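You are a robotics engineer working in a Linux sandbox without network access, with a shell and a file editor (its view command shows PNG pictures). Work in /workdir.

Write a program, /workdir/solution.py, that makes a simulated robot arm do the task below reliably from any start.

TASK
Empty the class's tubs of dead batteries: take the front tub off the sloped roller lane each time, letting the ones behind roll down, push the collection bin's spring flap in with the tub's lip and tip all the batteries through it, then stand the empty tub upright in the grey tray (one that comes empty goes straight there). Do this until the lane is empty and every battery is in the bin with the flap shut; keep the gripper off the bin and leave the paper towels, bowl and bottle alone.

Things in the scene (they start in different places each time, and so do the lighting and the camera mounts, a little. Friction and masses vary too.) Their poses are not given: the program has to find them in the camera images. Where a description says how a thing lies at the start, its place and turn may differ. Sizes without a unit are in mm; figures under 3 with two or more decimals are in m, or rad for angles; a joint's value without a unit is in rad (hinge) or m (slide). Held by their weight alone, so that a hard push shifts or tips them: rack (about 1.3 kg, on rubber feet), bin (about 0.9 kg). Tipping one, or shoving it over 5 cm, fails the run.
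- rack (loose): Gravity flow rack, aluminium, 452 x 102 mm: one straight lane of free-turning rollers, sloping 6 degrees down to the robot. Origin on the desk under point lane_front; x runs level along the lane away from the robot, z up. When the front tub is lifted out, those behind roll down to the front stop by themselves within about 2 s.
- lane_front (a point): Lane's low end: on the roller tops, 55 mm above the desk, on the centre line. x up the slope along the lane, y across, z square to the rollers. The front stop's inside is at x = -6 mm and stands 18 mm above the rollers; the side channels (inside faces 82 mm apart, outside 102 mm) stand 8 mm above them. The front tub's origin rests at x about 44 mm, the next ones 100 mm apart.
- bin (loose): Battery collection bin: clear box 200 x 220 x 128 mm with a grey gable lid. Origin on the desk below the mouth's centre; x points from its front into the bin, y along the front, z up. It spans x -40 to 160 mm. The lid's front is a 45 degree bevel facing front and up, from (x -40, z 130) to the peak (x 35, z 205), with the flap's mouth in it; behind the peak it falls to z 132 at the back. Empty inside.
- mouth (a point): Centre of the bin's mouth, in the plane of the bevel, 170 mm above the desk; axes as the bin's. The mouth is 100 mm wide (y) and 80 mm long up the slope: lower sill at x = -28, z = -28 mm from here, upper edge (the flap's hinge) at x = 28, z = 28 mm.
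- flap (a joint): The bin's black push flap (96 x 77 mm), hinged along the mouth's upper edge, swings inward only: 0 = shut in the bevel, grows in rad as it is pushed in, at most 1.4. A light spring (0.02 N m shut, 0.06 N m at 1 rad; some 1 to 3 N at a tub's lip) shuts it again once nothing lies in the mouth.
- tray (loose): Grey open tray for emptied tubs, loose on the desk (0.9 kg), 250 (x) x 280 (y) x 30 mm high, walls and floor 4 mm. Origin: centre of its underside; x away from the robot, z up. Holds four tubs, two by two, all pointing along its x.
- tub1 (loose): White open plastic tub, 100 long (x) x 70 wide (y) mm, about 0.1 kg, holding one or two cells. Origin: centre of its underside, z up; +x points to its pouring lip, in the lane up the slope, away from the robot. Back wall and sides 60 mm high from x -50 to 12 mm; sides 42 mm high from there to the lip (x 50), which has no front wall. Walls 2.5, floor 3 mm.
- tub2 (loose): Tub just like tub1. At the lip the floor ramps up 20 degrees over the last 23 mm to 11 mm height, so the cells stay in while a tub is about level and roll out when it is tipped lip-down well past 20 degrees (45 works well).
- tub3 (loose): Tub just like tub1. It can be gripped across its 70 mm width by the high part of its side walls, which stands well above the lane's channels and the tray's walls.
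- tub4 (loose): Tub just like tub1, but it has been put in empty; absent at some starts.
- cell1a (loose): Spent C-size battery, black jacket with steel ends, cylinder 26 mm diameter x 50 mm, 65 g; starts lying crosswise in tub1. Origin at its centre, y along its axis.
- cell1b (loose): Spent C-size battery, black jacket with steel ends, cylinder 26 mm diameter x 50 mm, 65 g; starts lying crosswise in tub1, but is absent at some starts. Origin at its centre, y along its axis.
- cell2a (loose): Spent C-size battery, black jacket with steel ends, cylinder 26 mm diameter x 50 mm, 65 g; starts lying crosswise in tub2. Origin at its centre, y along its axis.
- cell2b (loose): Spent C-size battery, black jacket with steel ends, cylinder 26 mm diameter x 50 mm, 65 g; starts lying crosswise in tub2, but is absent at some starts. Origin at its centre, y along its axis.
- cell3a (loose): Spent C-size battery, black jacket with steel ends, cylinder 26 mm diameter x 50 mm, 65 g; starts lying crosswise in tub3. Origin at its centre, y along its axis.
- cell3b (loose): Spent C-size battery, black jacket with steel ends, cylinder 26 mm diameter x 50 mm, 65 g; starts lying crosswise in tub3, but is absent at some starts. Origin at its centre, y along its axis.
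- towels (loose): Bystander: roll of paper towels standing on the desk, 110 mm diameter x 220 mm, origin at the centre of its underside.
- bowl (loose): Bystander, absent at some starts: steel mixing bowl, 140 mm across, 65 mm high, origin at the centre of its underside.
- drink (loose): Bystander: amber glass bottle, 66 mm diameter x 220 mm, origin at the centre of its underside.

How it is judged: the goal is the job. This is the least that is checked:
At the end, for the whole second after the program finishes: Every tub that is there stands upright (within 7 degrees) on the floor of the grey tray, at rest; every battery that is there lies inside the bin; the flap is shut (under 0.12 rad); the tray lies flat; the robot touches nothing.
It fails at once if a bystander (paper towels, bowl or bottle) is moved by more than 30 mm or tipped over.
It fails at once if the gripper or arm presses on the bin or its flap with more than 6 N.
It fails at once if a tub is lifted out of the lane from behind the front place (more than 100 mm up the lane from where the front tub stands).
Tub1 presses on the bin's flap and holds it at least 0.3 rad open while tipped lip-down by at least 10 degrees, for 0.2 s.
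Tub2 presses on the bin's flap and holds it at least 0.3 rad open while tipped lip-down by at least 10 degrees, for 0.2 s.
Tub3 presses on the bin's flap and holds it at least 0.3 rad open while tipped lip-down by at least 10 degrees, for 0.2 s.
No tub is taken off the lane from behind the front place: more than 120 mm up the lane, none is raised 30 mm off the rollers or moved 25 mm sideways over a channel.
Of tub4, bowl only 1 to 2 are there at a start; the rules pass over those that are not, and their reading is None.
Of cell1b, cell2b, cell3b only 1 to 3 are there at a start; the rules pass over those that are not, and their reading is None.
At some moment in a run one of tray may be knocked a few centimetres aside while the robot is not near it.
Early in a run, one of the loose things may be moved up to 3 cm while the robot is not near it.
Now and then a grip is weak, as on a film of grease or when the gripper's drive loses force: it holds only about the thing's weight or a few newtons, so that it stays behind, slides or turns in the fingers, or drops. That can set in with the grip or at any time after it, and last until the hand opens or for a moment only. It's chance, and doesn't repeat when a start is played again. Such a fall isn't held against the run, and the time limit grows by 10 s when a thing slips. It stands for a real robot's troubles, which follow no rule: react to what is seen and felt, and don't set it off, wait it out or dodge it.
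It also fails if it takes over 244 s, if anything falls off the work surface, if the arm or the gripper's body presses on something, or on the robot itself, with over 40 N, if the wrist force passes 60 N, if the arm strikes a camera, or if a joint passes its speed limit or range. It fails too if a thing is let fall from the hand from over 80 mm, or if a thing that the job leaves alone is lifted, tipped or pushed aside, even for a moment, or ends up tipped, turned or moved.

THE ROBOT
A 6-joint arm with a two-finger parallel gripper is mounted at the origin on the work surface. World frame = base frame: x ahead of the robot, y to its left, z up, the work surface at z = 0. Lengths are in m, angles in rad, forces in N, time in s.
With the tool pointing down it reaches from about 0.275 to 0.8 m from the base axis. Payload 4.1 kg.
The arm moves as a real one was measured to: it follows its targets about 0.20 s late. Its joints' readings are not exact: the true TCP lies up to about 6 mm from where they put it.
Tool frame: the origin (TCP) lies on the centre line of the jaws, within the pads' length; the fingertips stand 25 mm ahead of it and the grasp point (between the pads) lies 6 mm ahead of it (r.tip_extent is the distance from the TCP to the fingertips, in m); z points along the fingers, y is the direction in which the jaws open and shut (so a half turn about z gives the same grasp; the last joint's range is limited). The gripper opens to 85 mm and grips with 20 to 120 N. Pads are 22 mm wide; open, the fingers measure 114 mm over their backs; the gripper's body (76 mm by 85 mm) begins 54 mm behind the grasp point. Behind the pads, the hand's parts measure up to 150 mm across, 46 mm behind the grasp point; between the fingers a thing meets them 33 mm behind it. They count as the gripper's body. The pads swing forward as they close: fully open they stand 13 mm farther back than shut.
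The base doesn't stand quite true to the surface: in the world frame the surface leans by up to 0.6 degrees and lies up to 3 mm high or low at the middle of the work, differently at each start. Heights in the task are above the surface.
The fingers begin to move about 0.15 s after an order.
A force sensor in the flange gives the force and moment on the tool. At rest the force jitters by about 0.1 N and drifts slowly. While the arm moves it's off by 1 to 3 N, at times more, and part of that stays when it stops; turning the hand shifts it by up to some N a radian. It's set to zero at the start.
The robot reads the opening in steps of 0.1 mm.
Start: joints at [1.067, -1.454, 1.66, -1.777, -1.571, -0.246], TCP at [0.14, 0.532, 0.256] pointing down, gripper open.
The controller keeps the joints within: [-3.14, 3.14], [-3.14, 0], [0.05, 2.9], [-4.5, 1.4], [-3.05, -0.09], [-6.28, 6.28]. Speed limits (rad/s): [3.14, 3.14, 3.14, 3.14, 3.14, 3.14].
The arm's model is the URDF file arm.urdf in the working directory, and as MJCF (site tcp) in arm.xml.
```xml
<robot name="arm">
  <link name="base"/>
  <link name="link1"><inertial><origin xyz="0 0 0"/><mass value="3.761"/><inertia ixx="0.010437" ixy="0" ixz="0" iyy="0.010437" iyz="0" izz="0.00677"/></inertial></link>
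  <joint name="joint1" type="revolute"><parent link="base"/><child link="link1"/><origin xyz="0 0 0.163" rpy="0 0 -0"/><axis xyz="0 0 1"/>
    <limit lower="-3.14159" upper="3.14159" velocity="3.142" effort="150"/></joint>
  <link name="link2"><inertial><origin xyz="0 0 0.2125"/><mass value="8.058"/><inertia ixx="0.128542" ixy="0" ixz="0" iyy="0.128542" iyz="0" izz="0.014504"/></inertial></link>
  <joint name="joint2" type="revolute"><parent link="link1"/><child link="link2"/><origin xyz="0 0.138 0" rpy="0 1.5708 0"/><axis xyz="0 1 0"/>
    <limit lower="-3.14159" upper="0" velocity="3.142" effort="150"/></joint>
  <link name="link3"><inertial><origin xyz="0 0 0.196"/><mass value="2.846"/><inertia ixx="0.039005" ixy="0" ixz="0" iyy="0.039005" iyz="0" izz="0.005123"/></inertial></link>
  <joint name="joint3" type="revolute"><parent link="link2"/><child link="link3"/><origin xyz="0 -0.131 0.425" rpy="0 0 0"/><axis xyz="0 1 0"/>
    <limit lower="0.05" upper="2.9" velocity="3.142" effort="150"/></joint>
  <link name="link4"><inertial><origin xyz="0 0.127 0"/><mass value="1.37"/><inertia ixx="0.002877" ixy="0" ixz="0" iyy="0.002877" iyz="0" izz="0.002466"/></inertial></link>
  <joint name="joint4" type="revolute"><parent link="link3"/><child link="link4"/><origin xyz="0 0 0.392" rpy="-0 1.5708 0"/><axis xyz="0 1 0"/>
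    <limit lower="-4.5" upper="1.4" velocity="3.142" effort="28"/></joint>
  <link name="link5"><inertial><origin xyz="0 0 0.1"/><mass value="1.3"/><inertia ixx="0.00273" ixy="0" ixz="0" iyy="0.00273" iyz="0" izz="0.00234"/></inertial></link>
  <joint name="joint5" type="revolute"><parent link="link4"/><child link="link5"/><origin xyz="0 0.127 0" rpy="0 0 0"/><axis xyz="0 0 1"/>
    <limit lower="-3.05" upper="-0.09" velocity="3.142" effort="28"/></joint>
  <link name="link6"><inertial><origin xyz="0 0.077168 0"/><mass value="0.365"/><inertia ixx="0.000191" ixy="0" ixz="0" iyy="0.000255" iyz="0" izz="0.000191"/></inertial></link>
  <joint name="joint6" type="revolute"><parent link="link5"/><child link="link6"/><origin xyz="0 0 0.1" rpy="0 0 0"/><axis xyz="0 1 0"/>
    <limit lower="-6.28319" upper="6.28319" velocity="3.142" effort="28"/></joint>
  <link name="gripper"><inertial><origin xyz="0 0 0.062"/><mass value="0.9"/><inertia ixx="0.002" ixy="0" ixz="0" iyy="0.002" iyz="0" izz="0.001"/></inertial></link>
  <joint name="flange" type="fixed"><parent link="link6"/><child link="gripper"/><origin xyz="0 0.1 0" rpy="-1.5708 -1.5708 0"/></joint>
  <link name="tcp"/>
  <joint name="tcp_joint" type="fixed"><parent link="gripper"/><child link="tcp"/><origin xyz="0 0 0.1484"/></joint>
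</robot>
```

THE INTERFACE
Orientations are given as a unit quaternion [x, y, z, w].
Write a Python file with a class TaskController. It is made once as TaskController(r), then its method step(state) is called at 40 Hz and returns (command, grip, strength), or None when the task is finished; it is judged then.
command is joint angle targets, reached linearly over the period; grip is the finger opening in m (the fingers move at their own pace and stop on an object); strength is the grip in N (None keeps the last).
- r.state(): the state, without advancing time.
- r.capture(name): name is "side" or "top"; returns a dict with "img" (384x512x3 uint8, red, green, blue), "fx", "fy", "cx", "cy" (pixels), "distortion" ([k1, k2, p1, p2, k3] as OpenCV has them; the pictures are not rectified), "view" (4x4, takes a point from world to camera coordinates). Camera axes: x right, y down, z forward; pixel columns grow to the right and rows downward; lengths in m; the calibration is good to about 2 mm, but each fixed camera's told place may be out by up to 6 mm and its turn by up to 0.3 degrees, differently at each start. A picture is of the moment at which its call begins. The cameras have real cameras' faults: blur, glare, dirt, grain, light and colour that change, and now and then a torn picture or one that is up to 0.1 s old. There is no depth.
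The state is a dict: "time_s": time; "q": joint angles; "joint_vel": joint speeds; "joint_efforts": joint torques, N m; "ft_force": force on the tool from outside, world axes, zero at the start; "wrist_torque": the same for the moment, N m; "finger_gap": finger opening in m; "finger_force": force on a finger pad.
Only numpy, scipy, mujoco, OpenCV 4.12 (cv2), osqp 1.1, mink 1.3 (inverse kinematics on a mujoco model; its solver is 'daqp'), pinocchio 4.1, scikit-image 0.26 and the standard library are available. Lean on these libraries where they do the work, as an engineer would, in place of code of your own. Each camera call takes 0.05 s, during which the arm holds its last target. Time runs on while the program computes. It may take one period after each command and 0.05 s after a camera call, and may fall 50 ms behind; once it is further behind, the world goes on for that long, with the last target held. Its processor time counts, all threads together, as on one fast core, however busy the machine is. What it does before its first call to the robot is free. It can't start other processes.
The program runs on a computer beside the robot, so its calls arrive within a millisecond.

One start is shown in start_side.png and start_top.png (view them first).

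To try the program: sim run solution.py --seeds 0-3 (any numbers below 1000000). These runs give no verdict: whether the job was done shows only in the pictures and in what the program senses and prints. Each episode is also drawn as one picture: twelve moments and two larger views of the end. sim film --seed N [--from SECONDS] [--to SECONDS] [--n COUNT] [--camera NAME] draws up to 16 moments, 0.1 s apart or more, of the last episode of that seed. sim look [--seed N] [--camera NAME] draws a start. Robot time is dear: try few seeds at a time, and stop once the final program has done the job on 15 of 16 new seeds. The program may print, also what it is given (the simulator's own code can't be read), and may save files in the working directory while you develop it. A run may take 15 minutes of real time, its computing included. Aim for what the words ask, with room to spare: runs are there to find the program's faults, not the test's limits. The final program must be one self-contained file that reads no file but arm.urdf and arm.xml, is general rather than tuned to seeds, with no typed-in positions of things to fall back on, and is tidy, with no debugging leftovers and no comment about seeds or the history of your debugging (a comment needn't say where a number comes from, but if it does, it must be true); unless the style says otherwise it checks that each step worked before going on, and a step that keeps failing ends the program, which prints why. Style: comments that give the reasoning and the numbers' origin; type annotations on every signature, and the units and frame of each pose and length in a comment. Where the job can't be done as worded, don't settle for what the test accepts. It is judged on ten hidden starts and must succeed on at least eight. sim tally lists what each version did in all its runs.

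View /workdir/start_side.png

View /workdir/start_top.png

```bash
cd /workdir; ls -la; cat arm.xml; sim --help; sim run --help; sim look --help; sim film --help; nproc; python -V
```

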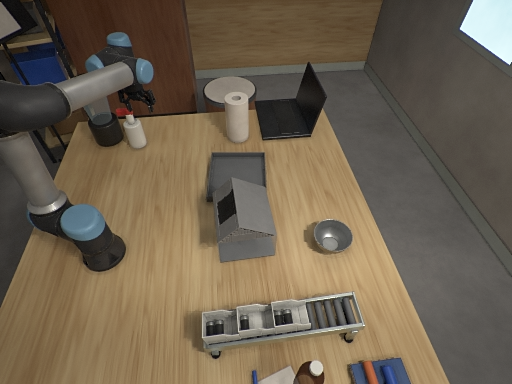

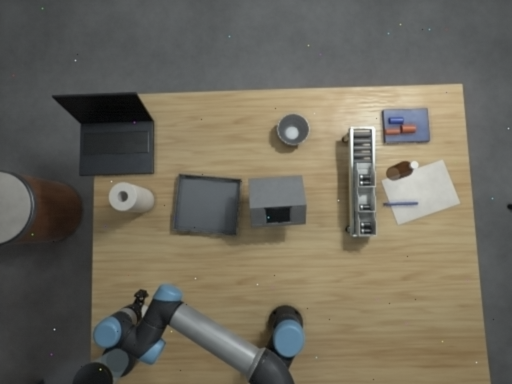

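```text
total 452
drwxr-xr-x  3 agent agent   4096 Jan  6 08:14 .
drwxr-xr-x 23 root  root    4096 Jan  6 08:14 ..
-rw-r--r--  1 agent agent   2853 Jan  1  1970 arm.urdf
-rw-r--r--  1 agent agent   1908 Jan  1  1970 arm.xml
drwxr-xr-x  2 agent agent   4096 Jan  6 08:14 pics
-rw-r--r--  1 agent agent 246503 Jan  1  1970 start_side.png
-rw-r--r--  1 agent agent 188895 Jan  1  1970 start_top.png
<mujoco model="arm">
  <compiler angle="radian" eulerseq="XYZ"/>
  <worldbody>
    <body name="link1" pos="0 0 0.163" euler="0 0 -0">
      <joint name="joint1" axis="0 0 1" range="-3.14159 3.14159" armature="2.92"/>
      <inertial pos="0 0 0" mass="3.761" fullinertia="0.010437 0.010437 0.00677 0 0 0"/>
      <body name="link2" pos="0 0.138 0" euler="0 1.5708 0">
        <joint name="joint2" axis="0 1 0" range="-3.14159 0" armature="2.92"/>
        <inertial pos="0 0 0.2125" mass="8.058" fullinertia="0.128542 0.128542 0.014504 0 0 0"/>
        <body name="link3" pos="0 -0.131 0.425" euler="0 0 0">
          <joint name="joint3" axis="0 1 0" range="0.05 2.9" armature="2.59"/>
          <inertial pos="0 0 0.196" mass="2.846" fullinertia="0.039005 0.039005 0.005123 0 0 0"/>
          <body name="link4" pos="0 0 0.392" euler="-0 1.5708 0">
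            <joint name="joint4" axis="0 1 0" range="-4.5 1.4" armature="0.302"/>
            <inertial pos="0 0.127 0" mass="1.37" fullinertia="0.002877 0.002877 0.002466 0 0 0"/>
            <body name="link5" pos="0 0.127 0" euler="0 0 0">
              <joint name="joint5" axis="0 0 1" range="-3.05 -0.09" armature="0.297"/>
              <inertial pos="0 0 0.1" mass="1.3" fullinertia="0.00273 0.00273 0.00234 0 0 0"/>
              <body name="link6" pos="0 0 0.1" euler="0 0 0">
                <joint name="joint6" axis="0 1 0" range="-6.28319 6.28319" armature="0.292"/>
                <inertial pos="0 0.077168 0" mass="0.365" fullinertia="0.000191 0.000255 0.000191 0 0 0"/>
                <body name="gripper" pos="0 0.1 0" euler="-1.5708 -1.5708 0">
                  <inertial pos="0 0 0.062" mass="0.9" diaginertia="0.002 0.002 0.001"/>
                  <site name="tcp" pos="0 0 0.1484"/>
                </body>
              </body>
            </body>
          </body>
        </body>
      </body>
    </body>
  </worldbody>
</mujoco>usage: sim [-h] {run,look,film,tally} ...

positional arguments:
  {run,look,film,tally}

options:
  -h, --help            show this help message and exit
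usage: sim run [-h] [--seeds SEEDS] [--film] program

positional arguments:
  program

options:
  -h, --help     show this help message and exit
  --seeds SEEDS
  --film
usage: sim look [-h] [--seed SEED] [--camera CAMERA]

options:
  -h, --help       show this help message and exit
  --seed SEED
  --camera CAMERA
usage: sim film [-h] [--seed SEED] [--from START] [--to STOP] [--n N]
                [--camera CAMERA]

options:
  -h, --help       show this help message and exit
  --seed SEED
  --from START
  --to STOP
  --n N
  --camera CAMERA
4
Python 3.13.15
```

```bash
cd /workdir; for s in 0 1 2; do sim look --seed $s; done; sim look --seed 1 --camera side; ls -la pics; sim tally
```

```text
picture: /workdir/pics/look_1.png
picture: /workdir/pics/look_2.png
picture: /workdir/pics/look_3.png
picture: /workdir/pics/look_4.png
total 1012
drwxr-xr-x 2 agent agent   4096 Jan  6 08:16 .
drwxr-xr-x 3 agent agent   4096 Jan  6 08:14 ..
-rw-r--r-- 1 agent agent 255937 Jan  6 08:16 look_1.png
-rw-r--r-- 1 agent agent 258021 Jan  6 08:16 look_2.png
-rw-r--r-- 1 agent agent 252678 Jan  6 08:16 look_3.png
-rw-r--r-- 1 agent agent 258021 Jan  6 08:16 look_4.png
no runs yet
```

View /workdir/pics/look_1.png

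View /workdir/pics/look_2.png

View /workdir/pics/look_3.png

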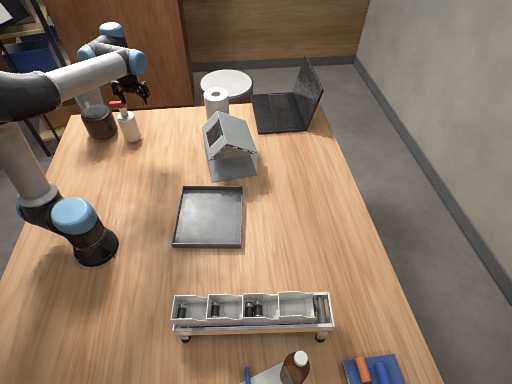

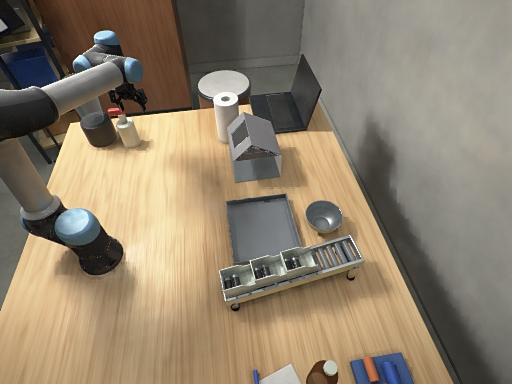

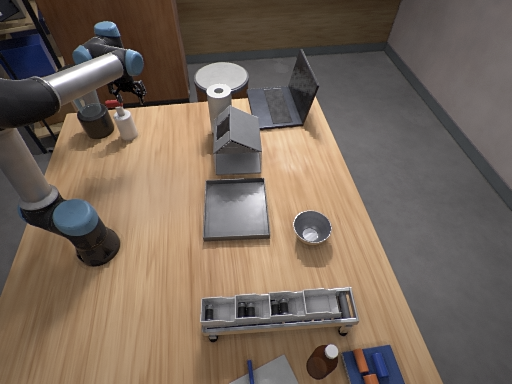

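```bash
cd /workdir; mkdir -p dev data; cat > dev/grab.py <<'E'
import numpy as np, pickle, os, glob
class TaskController:
    def __init__(s, r):
        s.r=r
    def step(s, st):
        out={'top':[], 'side':[], 'st':st}
        for i in range(5):
            for c in ('top','side'): out[c].append(s.r.capture(c))
        import hashlib
        h=hashlib.md5(np.asarray(out['top'][0]['view']).tobytes()).hexdigest()[:6]
        pickle.dump(out,open(f'/workdir/data/start_{h}.pkl','wb'))
        print('id',h, s.r.tip_extent, [a for a in dir(s.r) if a[0]!='_'])
        for c in ('top','side'):
            d=out[c][0]; V=np.array(d['view']); print(c,d['fx'],d['fy'],d['cx'],d['cy'],np.round(d['distortion'],3),np.round(np.linalg.inv(V)[:3,3],3), np.round(V[2,:3],3))
        return None
E
time sim run dev/grab.py --seeds 0-5; ls data pics
```

```text
seed 0: ran (1.8 s)
  peaks (forces smoothed over 0.04 s; joint_speed as a share of its limit): {'wrist_N': 0.02, 'joint_speed': 0.0}
  printed:
    id 47b0dc 0.025 ['Unreachable', 'capture', 'state', 'tip_extent']
    top 340.928 340.928 255.5 191.5 [-0.05  0.06  0.    0.    0.  ] [0.413 0.078 1.519] [ 0.122  0.003 -0.993]
    side 314.88800000000003 314.472 253.708 192.716 [-0.05   0.06  -0.001  0.001 -0.021] [ 0.491 -0.652  0.998] [ 0.081  0.647 -0.758]
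seed 1: ran (1.8 s)
  peaks (forces smoothed over 0.04 s; joint_speed as a share of its limit): {'wrist_N': 0.02, 'joint_speed': 0.0}
  printed:
    id e87869 0.025 ['Unreachable', 'capture', 'state', 'tip_extent']
    top 340.928 340.928 255.5 191.5 [-0.05  0.06  0.    0.    0.  ] [0.408 0.098 1.539] [ 0.121  0.001 -0.993]
    side 314.88800000000003 314.472 253.708 192.716 [-0.05   0.06  -0.001  0.001 -0.021] [ 0.499 -0.631  1.015] [ 0.073  0.634 -0.77 ]
seed 2: ran (1.8 s)
  peaks (forces smoothed over 0.04 s; joint_speed as a share of its limit): {'wrist_N': 0.02, 'joint_speed': 0.0}
  printed:
    id 5bba26 0.025 ['Unreachable', 'capture', 'state', 'tip_extent']
    top 340.928 340.928 255.5 191.5 [-0.05  0.06  0.    0.    0.  ] [0.404 0.103 1.542] [ 0.128 -0.013 -0.992]
    side 314.88800000000003 314.472 253.708 192.716 [-0.05   0.06  -0.001  0.001 -0.021] [ 0.485 -0.635  1.03 ] [ 0.096  0.62  -0.779]
seed 3: ran (1.8 s)
  peaks (forces smoothed over 0.04 s; joint_speed as a share of its limit): {'wrist_N': 0.02, 'joint_speed': 0.0}
  printed:
    id 08e5c6 0.025 ['Unreachable', 'capture', 'state', 'tip_extent']
    top 340.928 340.928 255.5 191.5 [-0.05  0.06  0.    0.    0.  ] [0.404 0.092 1.54 ] [ 0.111  0.011 -0.994]
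    side 314.88800000000003 314.472 253.708 192.716 [-0.05   0.06  -0.001  0.001 -0.021] [ 0.46  -0.625  0.995] [ 0.098  0.633 -0.768]
seed 4: ran (1.8 s)
  peaks (forces smoothed over 0.04 s; joint_speed as a share of its limit): {'wrist_N': 0.02, 'joint_speed': 0.0}
  printed:
    id 565652 0.025 ['Unreachable', 'capture', 'state', 'tip_extent']
    top 340.928 340.928 255.5 191.5 [-0.05  0.06  0.    0.    0.  ] [0.405 0.086 1.545] [ 0.125  0.011 -0.992]
    side 314.88800000000003 314.472 253.708 192.716 [-0.05   0.06  -0.001  0.001 -0.021] [ 0.512 -0.657  1.033] [ 0.039  0.638 -0.769]
seed 5: ran (1.8 s)
  peaks (forces smoothed over 0.04 s; joint_speed as a share of its limit): {'wrist_N': 0.03, 'joint_speed': 0.0}
  printed:
    id e195e4 0.025 ['Unreachable', 'capture', 'state', 'tip_extent']
    top 340.928 340.928 255.5 191.5 [-0.05  0.06  0.    0.    0.  ] [0.405 0.095 1.528] [ 0.118 -0.007 -0.993]
    side 314.88800000000003 314.472 253.708 192.716 [-0.05   0.06  -0.001  0.001 -0.021] [ 0.473 -0.644  1.012] [ 0.088  0.648 -0.757]
6 run
data:
start_08e5c6.pkl
start_47b0dc.pkl
start_565652.pkl
start_5bba26.pkl
start_e195e4.pkl
start_e87869.pkl

pics:
look_1.png
look_2.png
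look_3.png
look_4.png

real	0m36.898s
user	0m0.063s
sys	0m0.013s
```

```bash
cd /workdir; cat > dev/v.py <<'E'
import pickle,glob,cv2,numpy as np,os
fs=sorted(glob.glob('data/start_*.pkl'),key=os.path.getmtime)
for cam,(x0,x1,y0,y1) in (('top',(110,410,90,290)),('side',(130,400,90,370))):
    ims=[]
    for f in fs:
        d=pickle.load(open(f,'rb'))
        im=np.median([c['img'] for c in d[cam]],0).astype(np.uint8)[y0:y1,x0:x1,::-1]
        im=cv2.resize(im,None,fx=2.5,fy=2.5,interpolation=cv2.INTER_CUBIC)
        cv2.putText(im,f[11:17],(5,20),0,.6,(0,0,255),2);ims.append(im)
    n=2 if cam=='top' else 3
    cv2.imwrite(f'pics/m_{cam}.png',np.vstack([np.hstack(ims[i:i+n]) for i in range(0,6,n)]))
E
python dev/v.py
```

View /workdir/pics/m_top.png

View /workdir/pics/m_side.png

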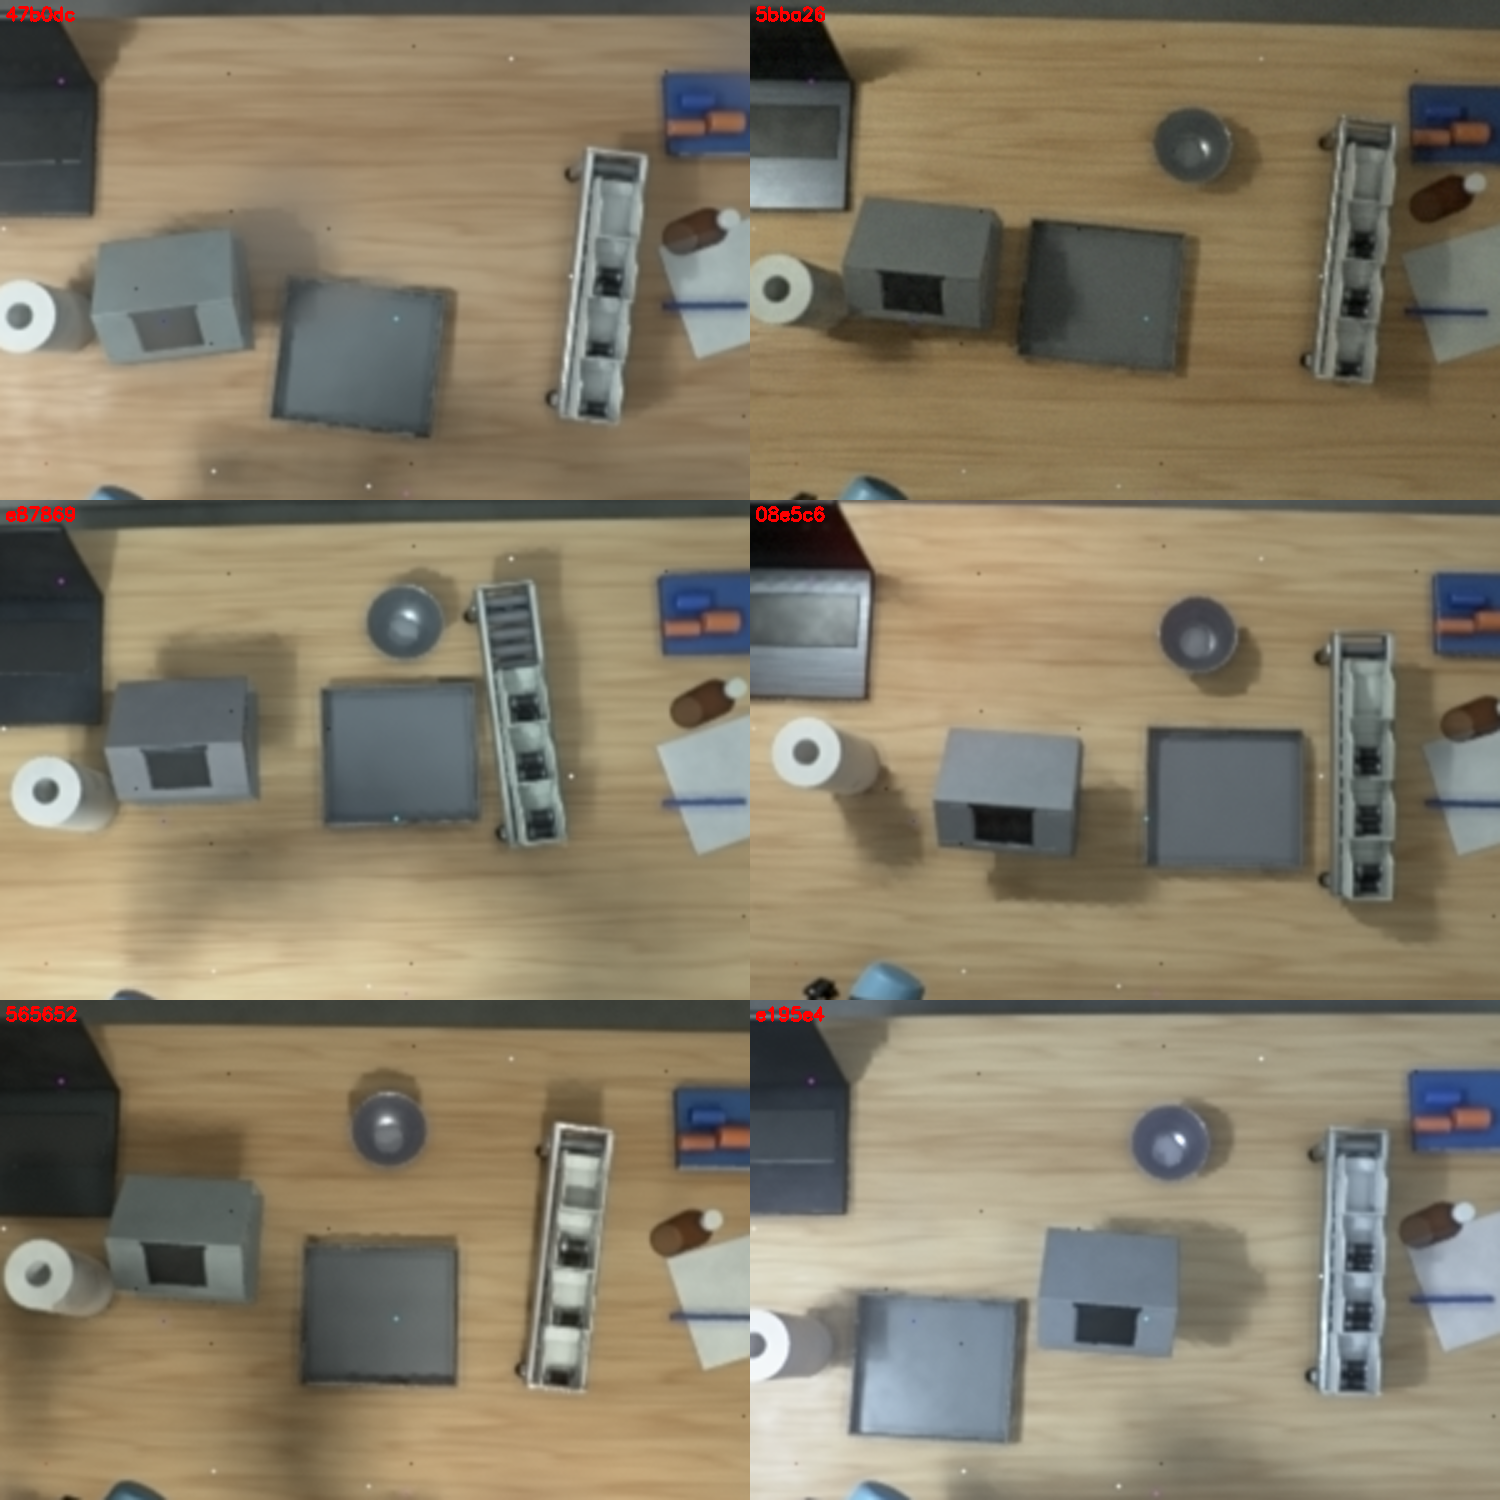

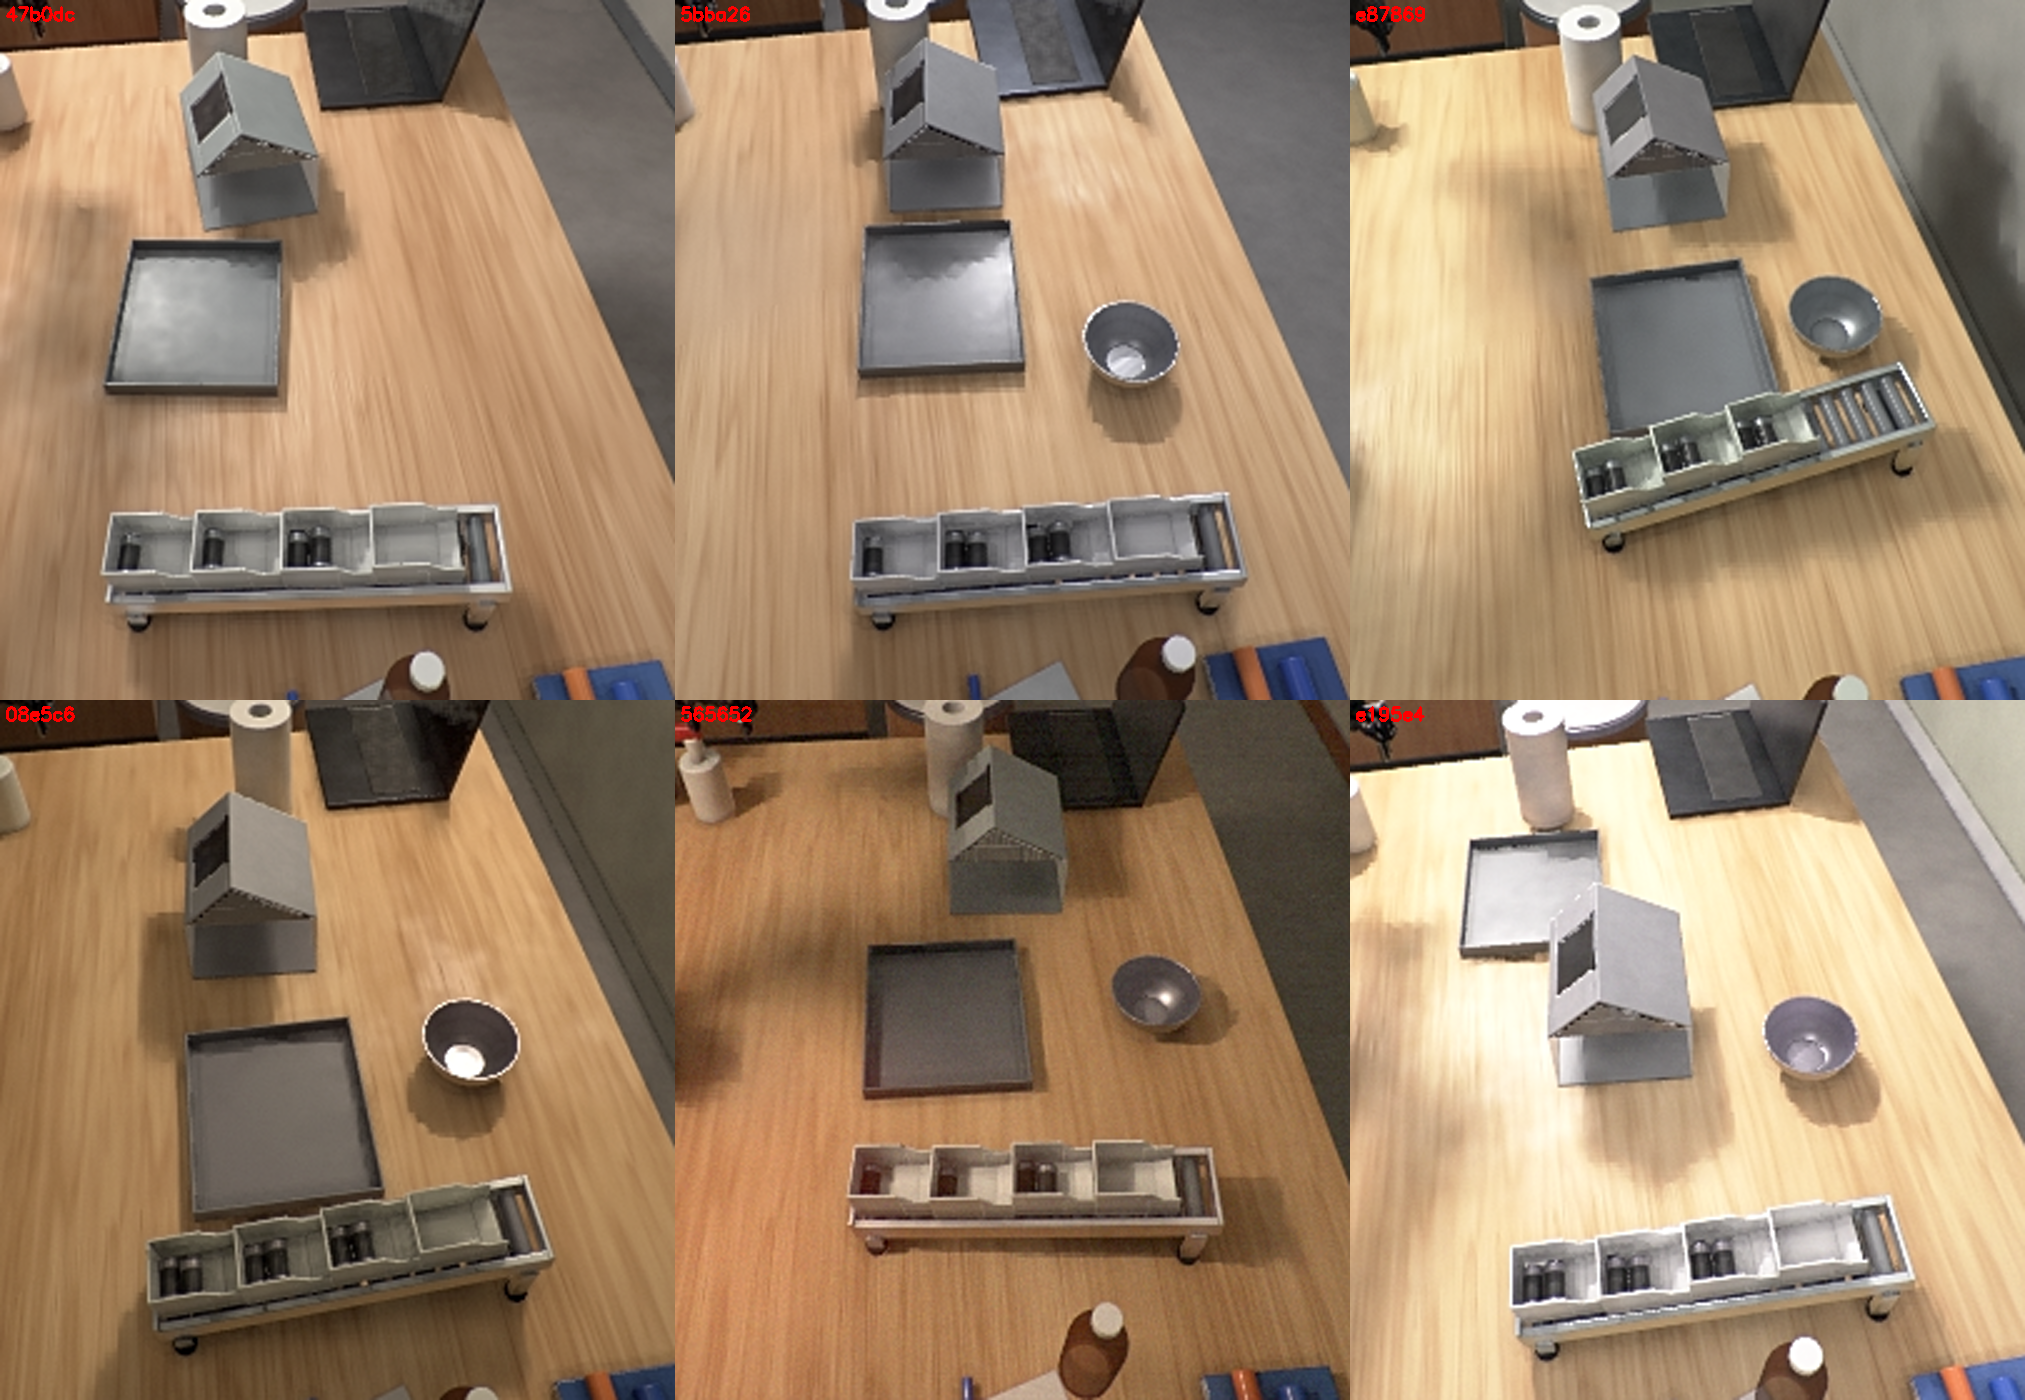

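```bash
cd /workdir; cat > dev/geo.py <<'E'
import numpy as np, cv2
def dense(P,closed=True,st=1.5):
    P=np.array(P,float); out=[]
    for a,b in zip(P,np.roll(P,-1,0) if closed else P[1:]):
        out.append(np.linspace(a,b,int(np.linalg.norm(b-a)/st)+2))
    return np.vstack(out)
TUB=np.array([(-50,0),(50,0),(50,42),(12,42),(12,60),(-50,60)],float)
def R(p): p=np.radians(p); return np.array([[np.cos(p),np.sin(p)],[-np.sin(p),np.cos(p)]])
LOW=dense([(-40,-170),(-40,-40),(-28,-28),(-25.5,-30.5)],False,4); UP=dense([(30,25.5),(28,28),(35,35),(160,-38)],False,4)
BIN=np.array([(-40,-170),(-40,-40),(35,35),(160,-38),(160,-170)],np.float32)
def sd(poly,pts): 
    poly=poly.astype(np.float32); return min(-cv2.pointPolygonTest(poly,(float(a),float(b)),True) for a,b in pts)
def ev(phi,lip,gx,beta):
    T=lambda p:(np.array(p,float)-(50,11))@R(phi).T+lip
    t=T(TUB)
    G=np.array([(-11,-18),(11,-18),(11,18),(20,22),(20,48),(38,48),(42,150),(-42,150),(-38,48),(-20,48),(-20,22),(-11,18)],float)
    g=T(G@R(-beta).T+(gx,43))
    c=T([(50,0),(50,11),(50,42),(12,60)])-(28,28)
    r=np.linalg.norm(c,axis=1); ang=np.degrees(np.arctan2(c[:,1],c[:,0]))+135; ang=(ang+180)%360-180
    th=max([0]+list(ang[r<77]))
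    d=np.array([np.cos(np.radians(th-135)),np.sin(np.radians(th-135))]); l=c[1]; s=np.clip(l@d,0,77); gap=np.linalg.norm(l-s*d)
    return sd(t,LOW),sd(t,UP),min(sd(BIN,g),sd(g,[(35,35),(-40,-40)])),th,gap
if __name__=='__main__':
  for gx,beta in ((-15,0),(-15,15),(-15,25),(-22,15),(-28,0),(-28,15)):
    print(gx,beta)
    for phi in (45,50,55,60,65,70):
        best=None
        for x in range(0,56,2):
            for z in range(-64,-6,2):
                a=ev(phi,(x,z),gx,beta)
                s=min(a[0],a[1],a[2]-3,(a[4]-25.5)*2.5,(80-a[3])*.8)
                if best is None or s>best[0]: best=(s,x,z,np.round(a,1))
        print('  ',phi,best)
E
python dev/geo.py
```

```text
-15 0
   45 (np.float64(8.348928741884356), 18, -20, array([27.2,  9.7, 18.4, 69.6, 29. ]))
   50 (9.217971391911895, 14, -18, array([27.3,  9.2, 18.3, 65.5, 29.2]))
   55 (8.982100363534926, 10, -16, array([26.4,  9. , 18.1, 60.7, 29.3]))
   60 (9.052559524534692, 6, -14, array([24.5,  9.1, 17.6, 55.4, 29.2]))
   65 (np.float64(8.820567891089324), 2, -12, array([22.3,  9.4, 16.9, 49.5, 29. ]))
   70 (7.68453868553467, 0, -10, array([22.6,  7.7, 15.8, 47.4, 29.5]))
-15 15
   45 (np.float64(8.348928741884356), 18, -20, array([27.2,  9.7, 22.8, 69.6, 29. ]))
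   50 (9.217971391911895, 14, -18, array([27.3,  9.2, 25.4, 65.5, 29.2]))
   55 (8.982100363534926, 10, -16, array([26.4,  9. , 25.5, 60.7, 29.3]))
   60 (9.052559524534692, 6, -14, array([24.5,  9.1, 25. , 55.4, 29.2]))
   65 (np.float64(8.820567891089324), 2, -12, array([22.3,  9.4, 24.3, 49.5, 29. ]))
   70 (7.68453868553467, 0, -10, array([22.6,  7.7, 23.4, 47.4, 29.5]))
-15 25
   45 (np.float64(8.348928741884356), 18, -20, array([27.2,  9.7, 20.6, 69.6, 29. ]))
   50 (9.217971391911895, 14, -18, array([27.3,  9.2, 22.8, 65.5, 29.2]))
   55 (8.982100363534926, 10, -16, array([26.4,  9. , 24.8, 60.7, 29.3]))
   60 (9.052559524534692, 6, -14, array([24.5,  9.1, 26.4, 55.4, 29.2]))
   65 (np.float64(8.820567891089324), 2, -12, array([22.3,  9.4, 27.7, 49.5, 29. ]))
   70 (7.68453868553467, 0, -10, array([22.6,  7.7, 27.3, 47.4, 29.5]))
-22 15
   45 (np.float64(8.348928741884356), 18, -20, array([27.2,  9.7, 29.8, 69.6, 29. ]))
   50 (9.217971391911895, 14, -18, array([27.3,  9.2, 32.3, 65.5, 29.2]))
   55 (8.982100363534926, 10, -16, array([26.4,  9. , 32.1, 60.7, 29.3]))
   60 (9.052559524534692, 6, -14, array([24.5,  9.1, 31.7, 55.4, 29.2]))
   65 (np.float64(8.820567891089324), 2, -12, array([22.3,  9.4, 31. , 49.5, 29. ]))
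   70 (7.68453868553467, 0, -10, array([22.6,  7.7, 29.8, 47.4, 29.5]))
-28 0
   45 (np.float64(8.348928741884356), 18, -20, array([27.2,  9.7, 31.3, 69.6, 29. ]))
   50 (9.217971391911895, 14, -18, array([27.3,  9.2, 31.1, 65.5, 29.2]))
   55 (8.982100363534926, 10, -16, array([26.4,  9. , 30.9, 60.7, 29.3]))
   60 (9.052559524534692, 6, -14, array([24.5,  9.1, 30.4, 55.4, 29.2]))
   65 (np.float64(8.820567891089324), 2, -12, array([22.3,  9.4, 29.7, 49.5, 29. ]))
   70 (7.68453868553467, 0, -10, array([22.6,  7.7, 28.3, 47.4, 29.5]))
-28 15
   45 (np.float64(8.348928741884356), 18, -20, array([27.2,  9.7, 35.8, 69.6, 29. ]))
   50 (9.217971391911895, 14, -18, array([27.3,  9.2, 38.2, 65.5, 29.2]))
   55 (8.982100363534926, 10, -16, array([26.4,  9. , 37.9, 60.7, 29.3]))
   60 (9.052559524534692, 6, -14, array([24.5,  9.1, 37.5, 55.4, 29.2]))
   65 (np.float64(8.820567891089324), 2, -12, array([22.3,  9.4, 36.8, 49.5, 29. ]))
   70 (7.68453868553467, 0, -10, array([22.6,  7.7, 35.5, 47.4, 29.5]))
```

```bash
cd /workdir; cat > dev/v2.py <<'E'
import pickle,glob,cv2,numpy as np,os
d=pickle.load(open('data/start_e87869.pkl','rb'))
z=lambda im,f:cv2.resize(im[:,:,::-1],None,fx=f,fy=f,interpolation=cv2.INTER_CUBIC)
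a=z(d['side'][0]['img'][228:318,210:370],9)
d=pickle.load(open('data/start_47b0dc.pkl','rb'))
b=z(d['side'][0]['img'][282:352,165:325],9)
cv2.imwrite('pics/a.png',np.vstack([a,b]))
for f in glob.glob('data/start*'):
    d=pickle.load(open(f,'rb'))
    for c in ('top','side'):
        I=np.array([x['img'] for x in d[c]],float); print(f,c,I.mean((1,2,3)).round(1),np.abs(I-np.median(I,0)).mean((1,2,3)).round(1))
E
python dev/v2.py
```

View /workdir/pics/a.png

```text
data/start_e195e4.pkl top [117.9 120.8 118.1 119.4 120.5] [1.5 1.4 1.2 0.  1.2]
data/start_e195e4.pkl side [153.  160.1 159.7 191.7 159.4] [ 6.9  1.2  1.2 32.   1.3]
data/start_e87869.pkl top [116.  116.3 116.  116.  116. ] [0.2 0.3 0.2 0.2 0.2]
data/start_e87869.pkl side [127.5 145.2 127.6 128.8 121. ] [ 2.9 17.2  1.2  1.6  7.1]
data/start_565652.pkl top [98.  97.2 97.1 96.4 97.3] [3.1 2.8 2.4 2.8 3.2]
data/start_565652.pkl side [86.5 94.1 87.7 95.2 87.7] [4.7 5.5 3.8 6.2 4. ]
data/start_47b0dc.pkl top [102.4 102.4 102.4 102.1 100.7] [0.3 0.3 0.3 0.2 1.6]
data/start_47b0dc.pkl side [111.7 107.1 111.7 111.7 112. ] [0.5 4.4 0.5 0.5 0.6]
data/start_5bba26.pkl top [79.4 79.3 79.2 79.3 79.2] [1.9 1.8 1.8 1.8 2. ]
data/start_5bba26.pkl side [104.1 108.9 104.1 127.7 107.4] [ 3.3  1.5  3.3 20.3  0.1]
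data/start_08e5c6.pkl top [94.6 95.  95.  94.2 95. ] [0.5 0.5 0.5 0.7 0.5]
data/start_08e5c6.pkl side [86.6 95.1 66.2 70.9 86.6] [ 0.7  9.2 19.7 15.   0.7]
```

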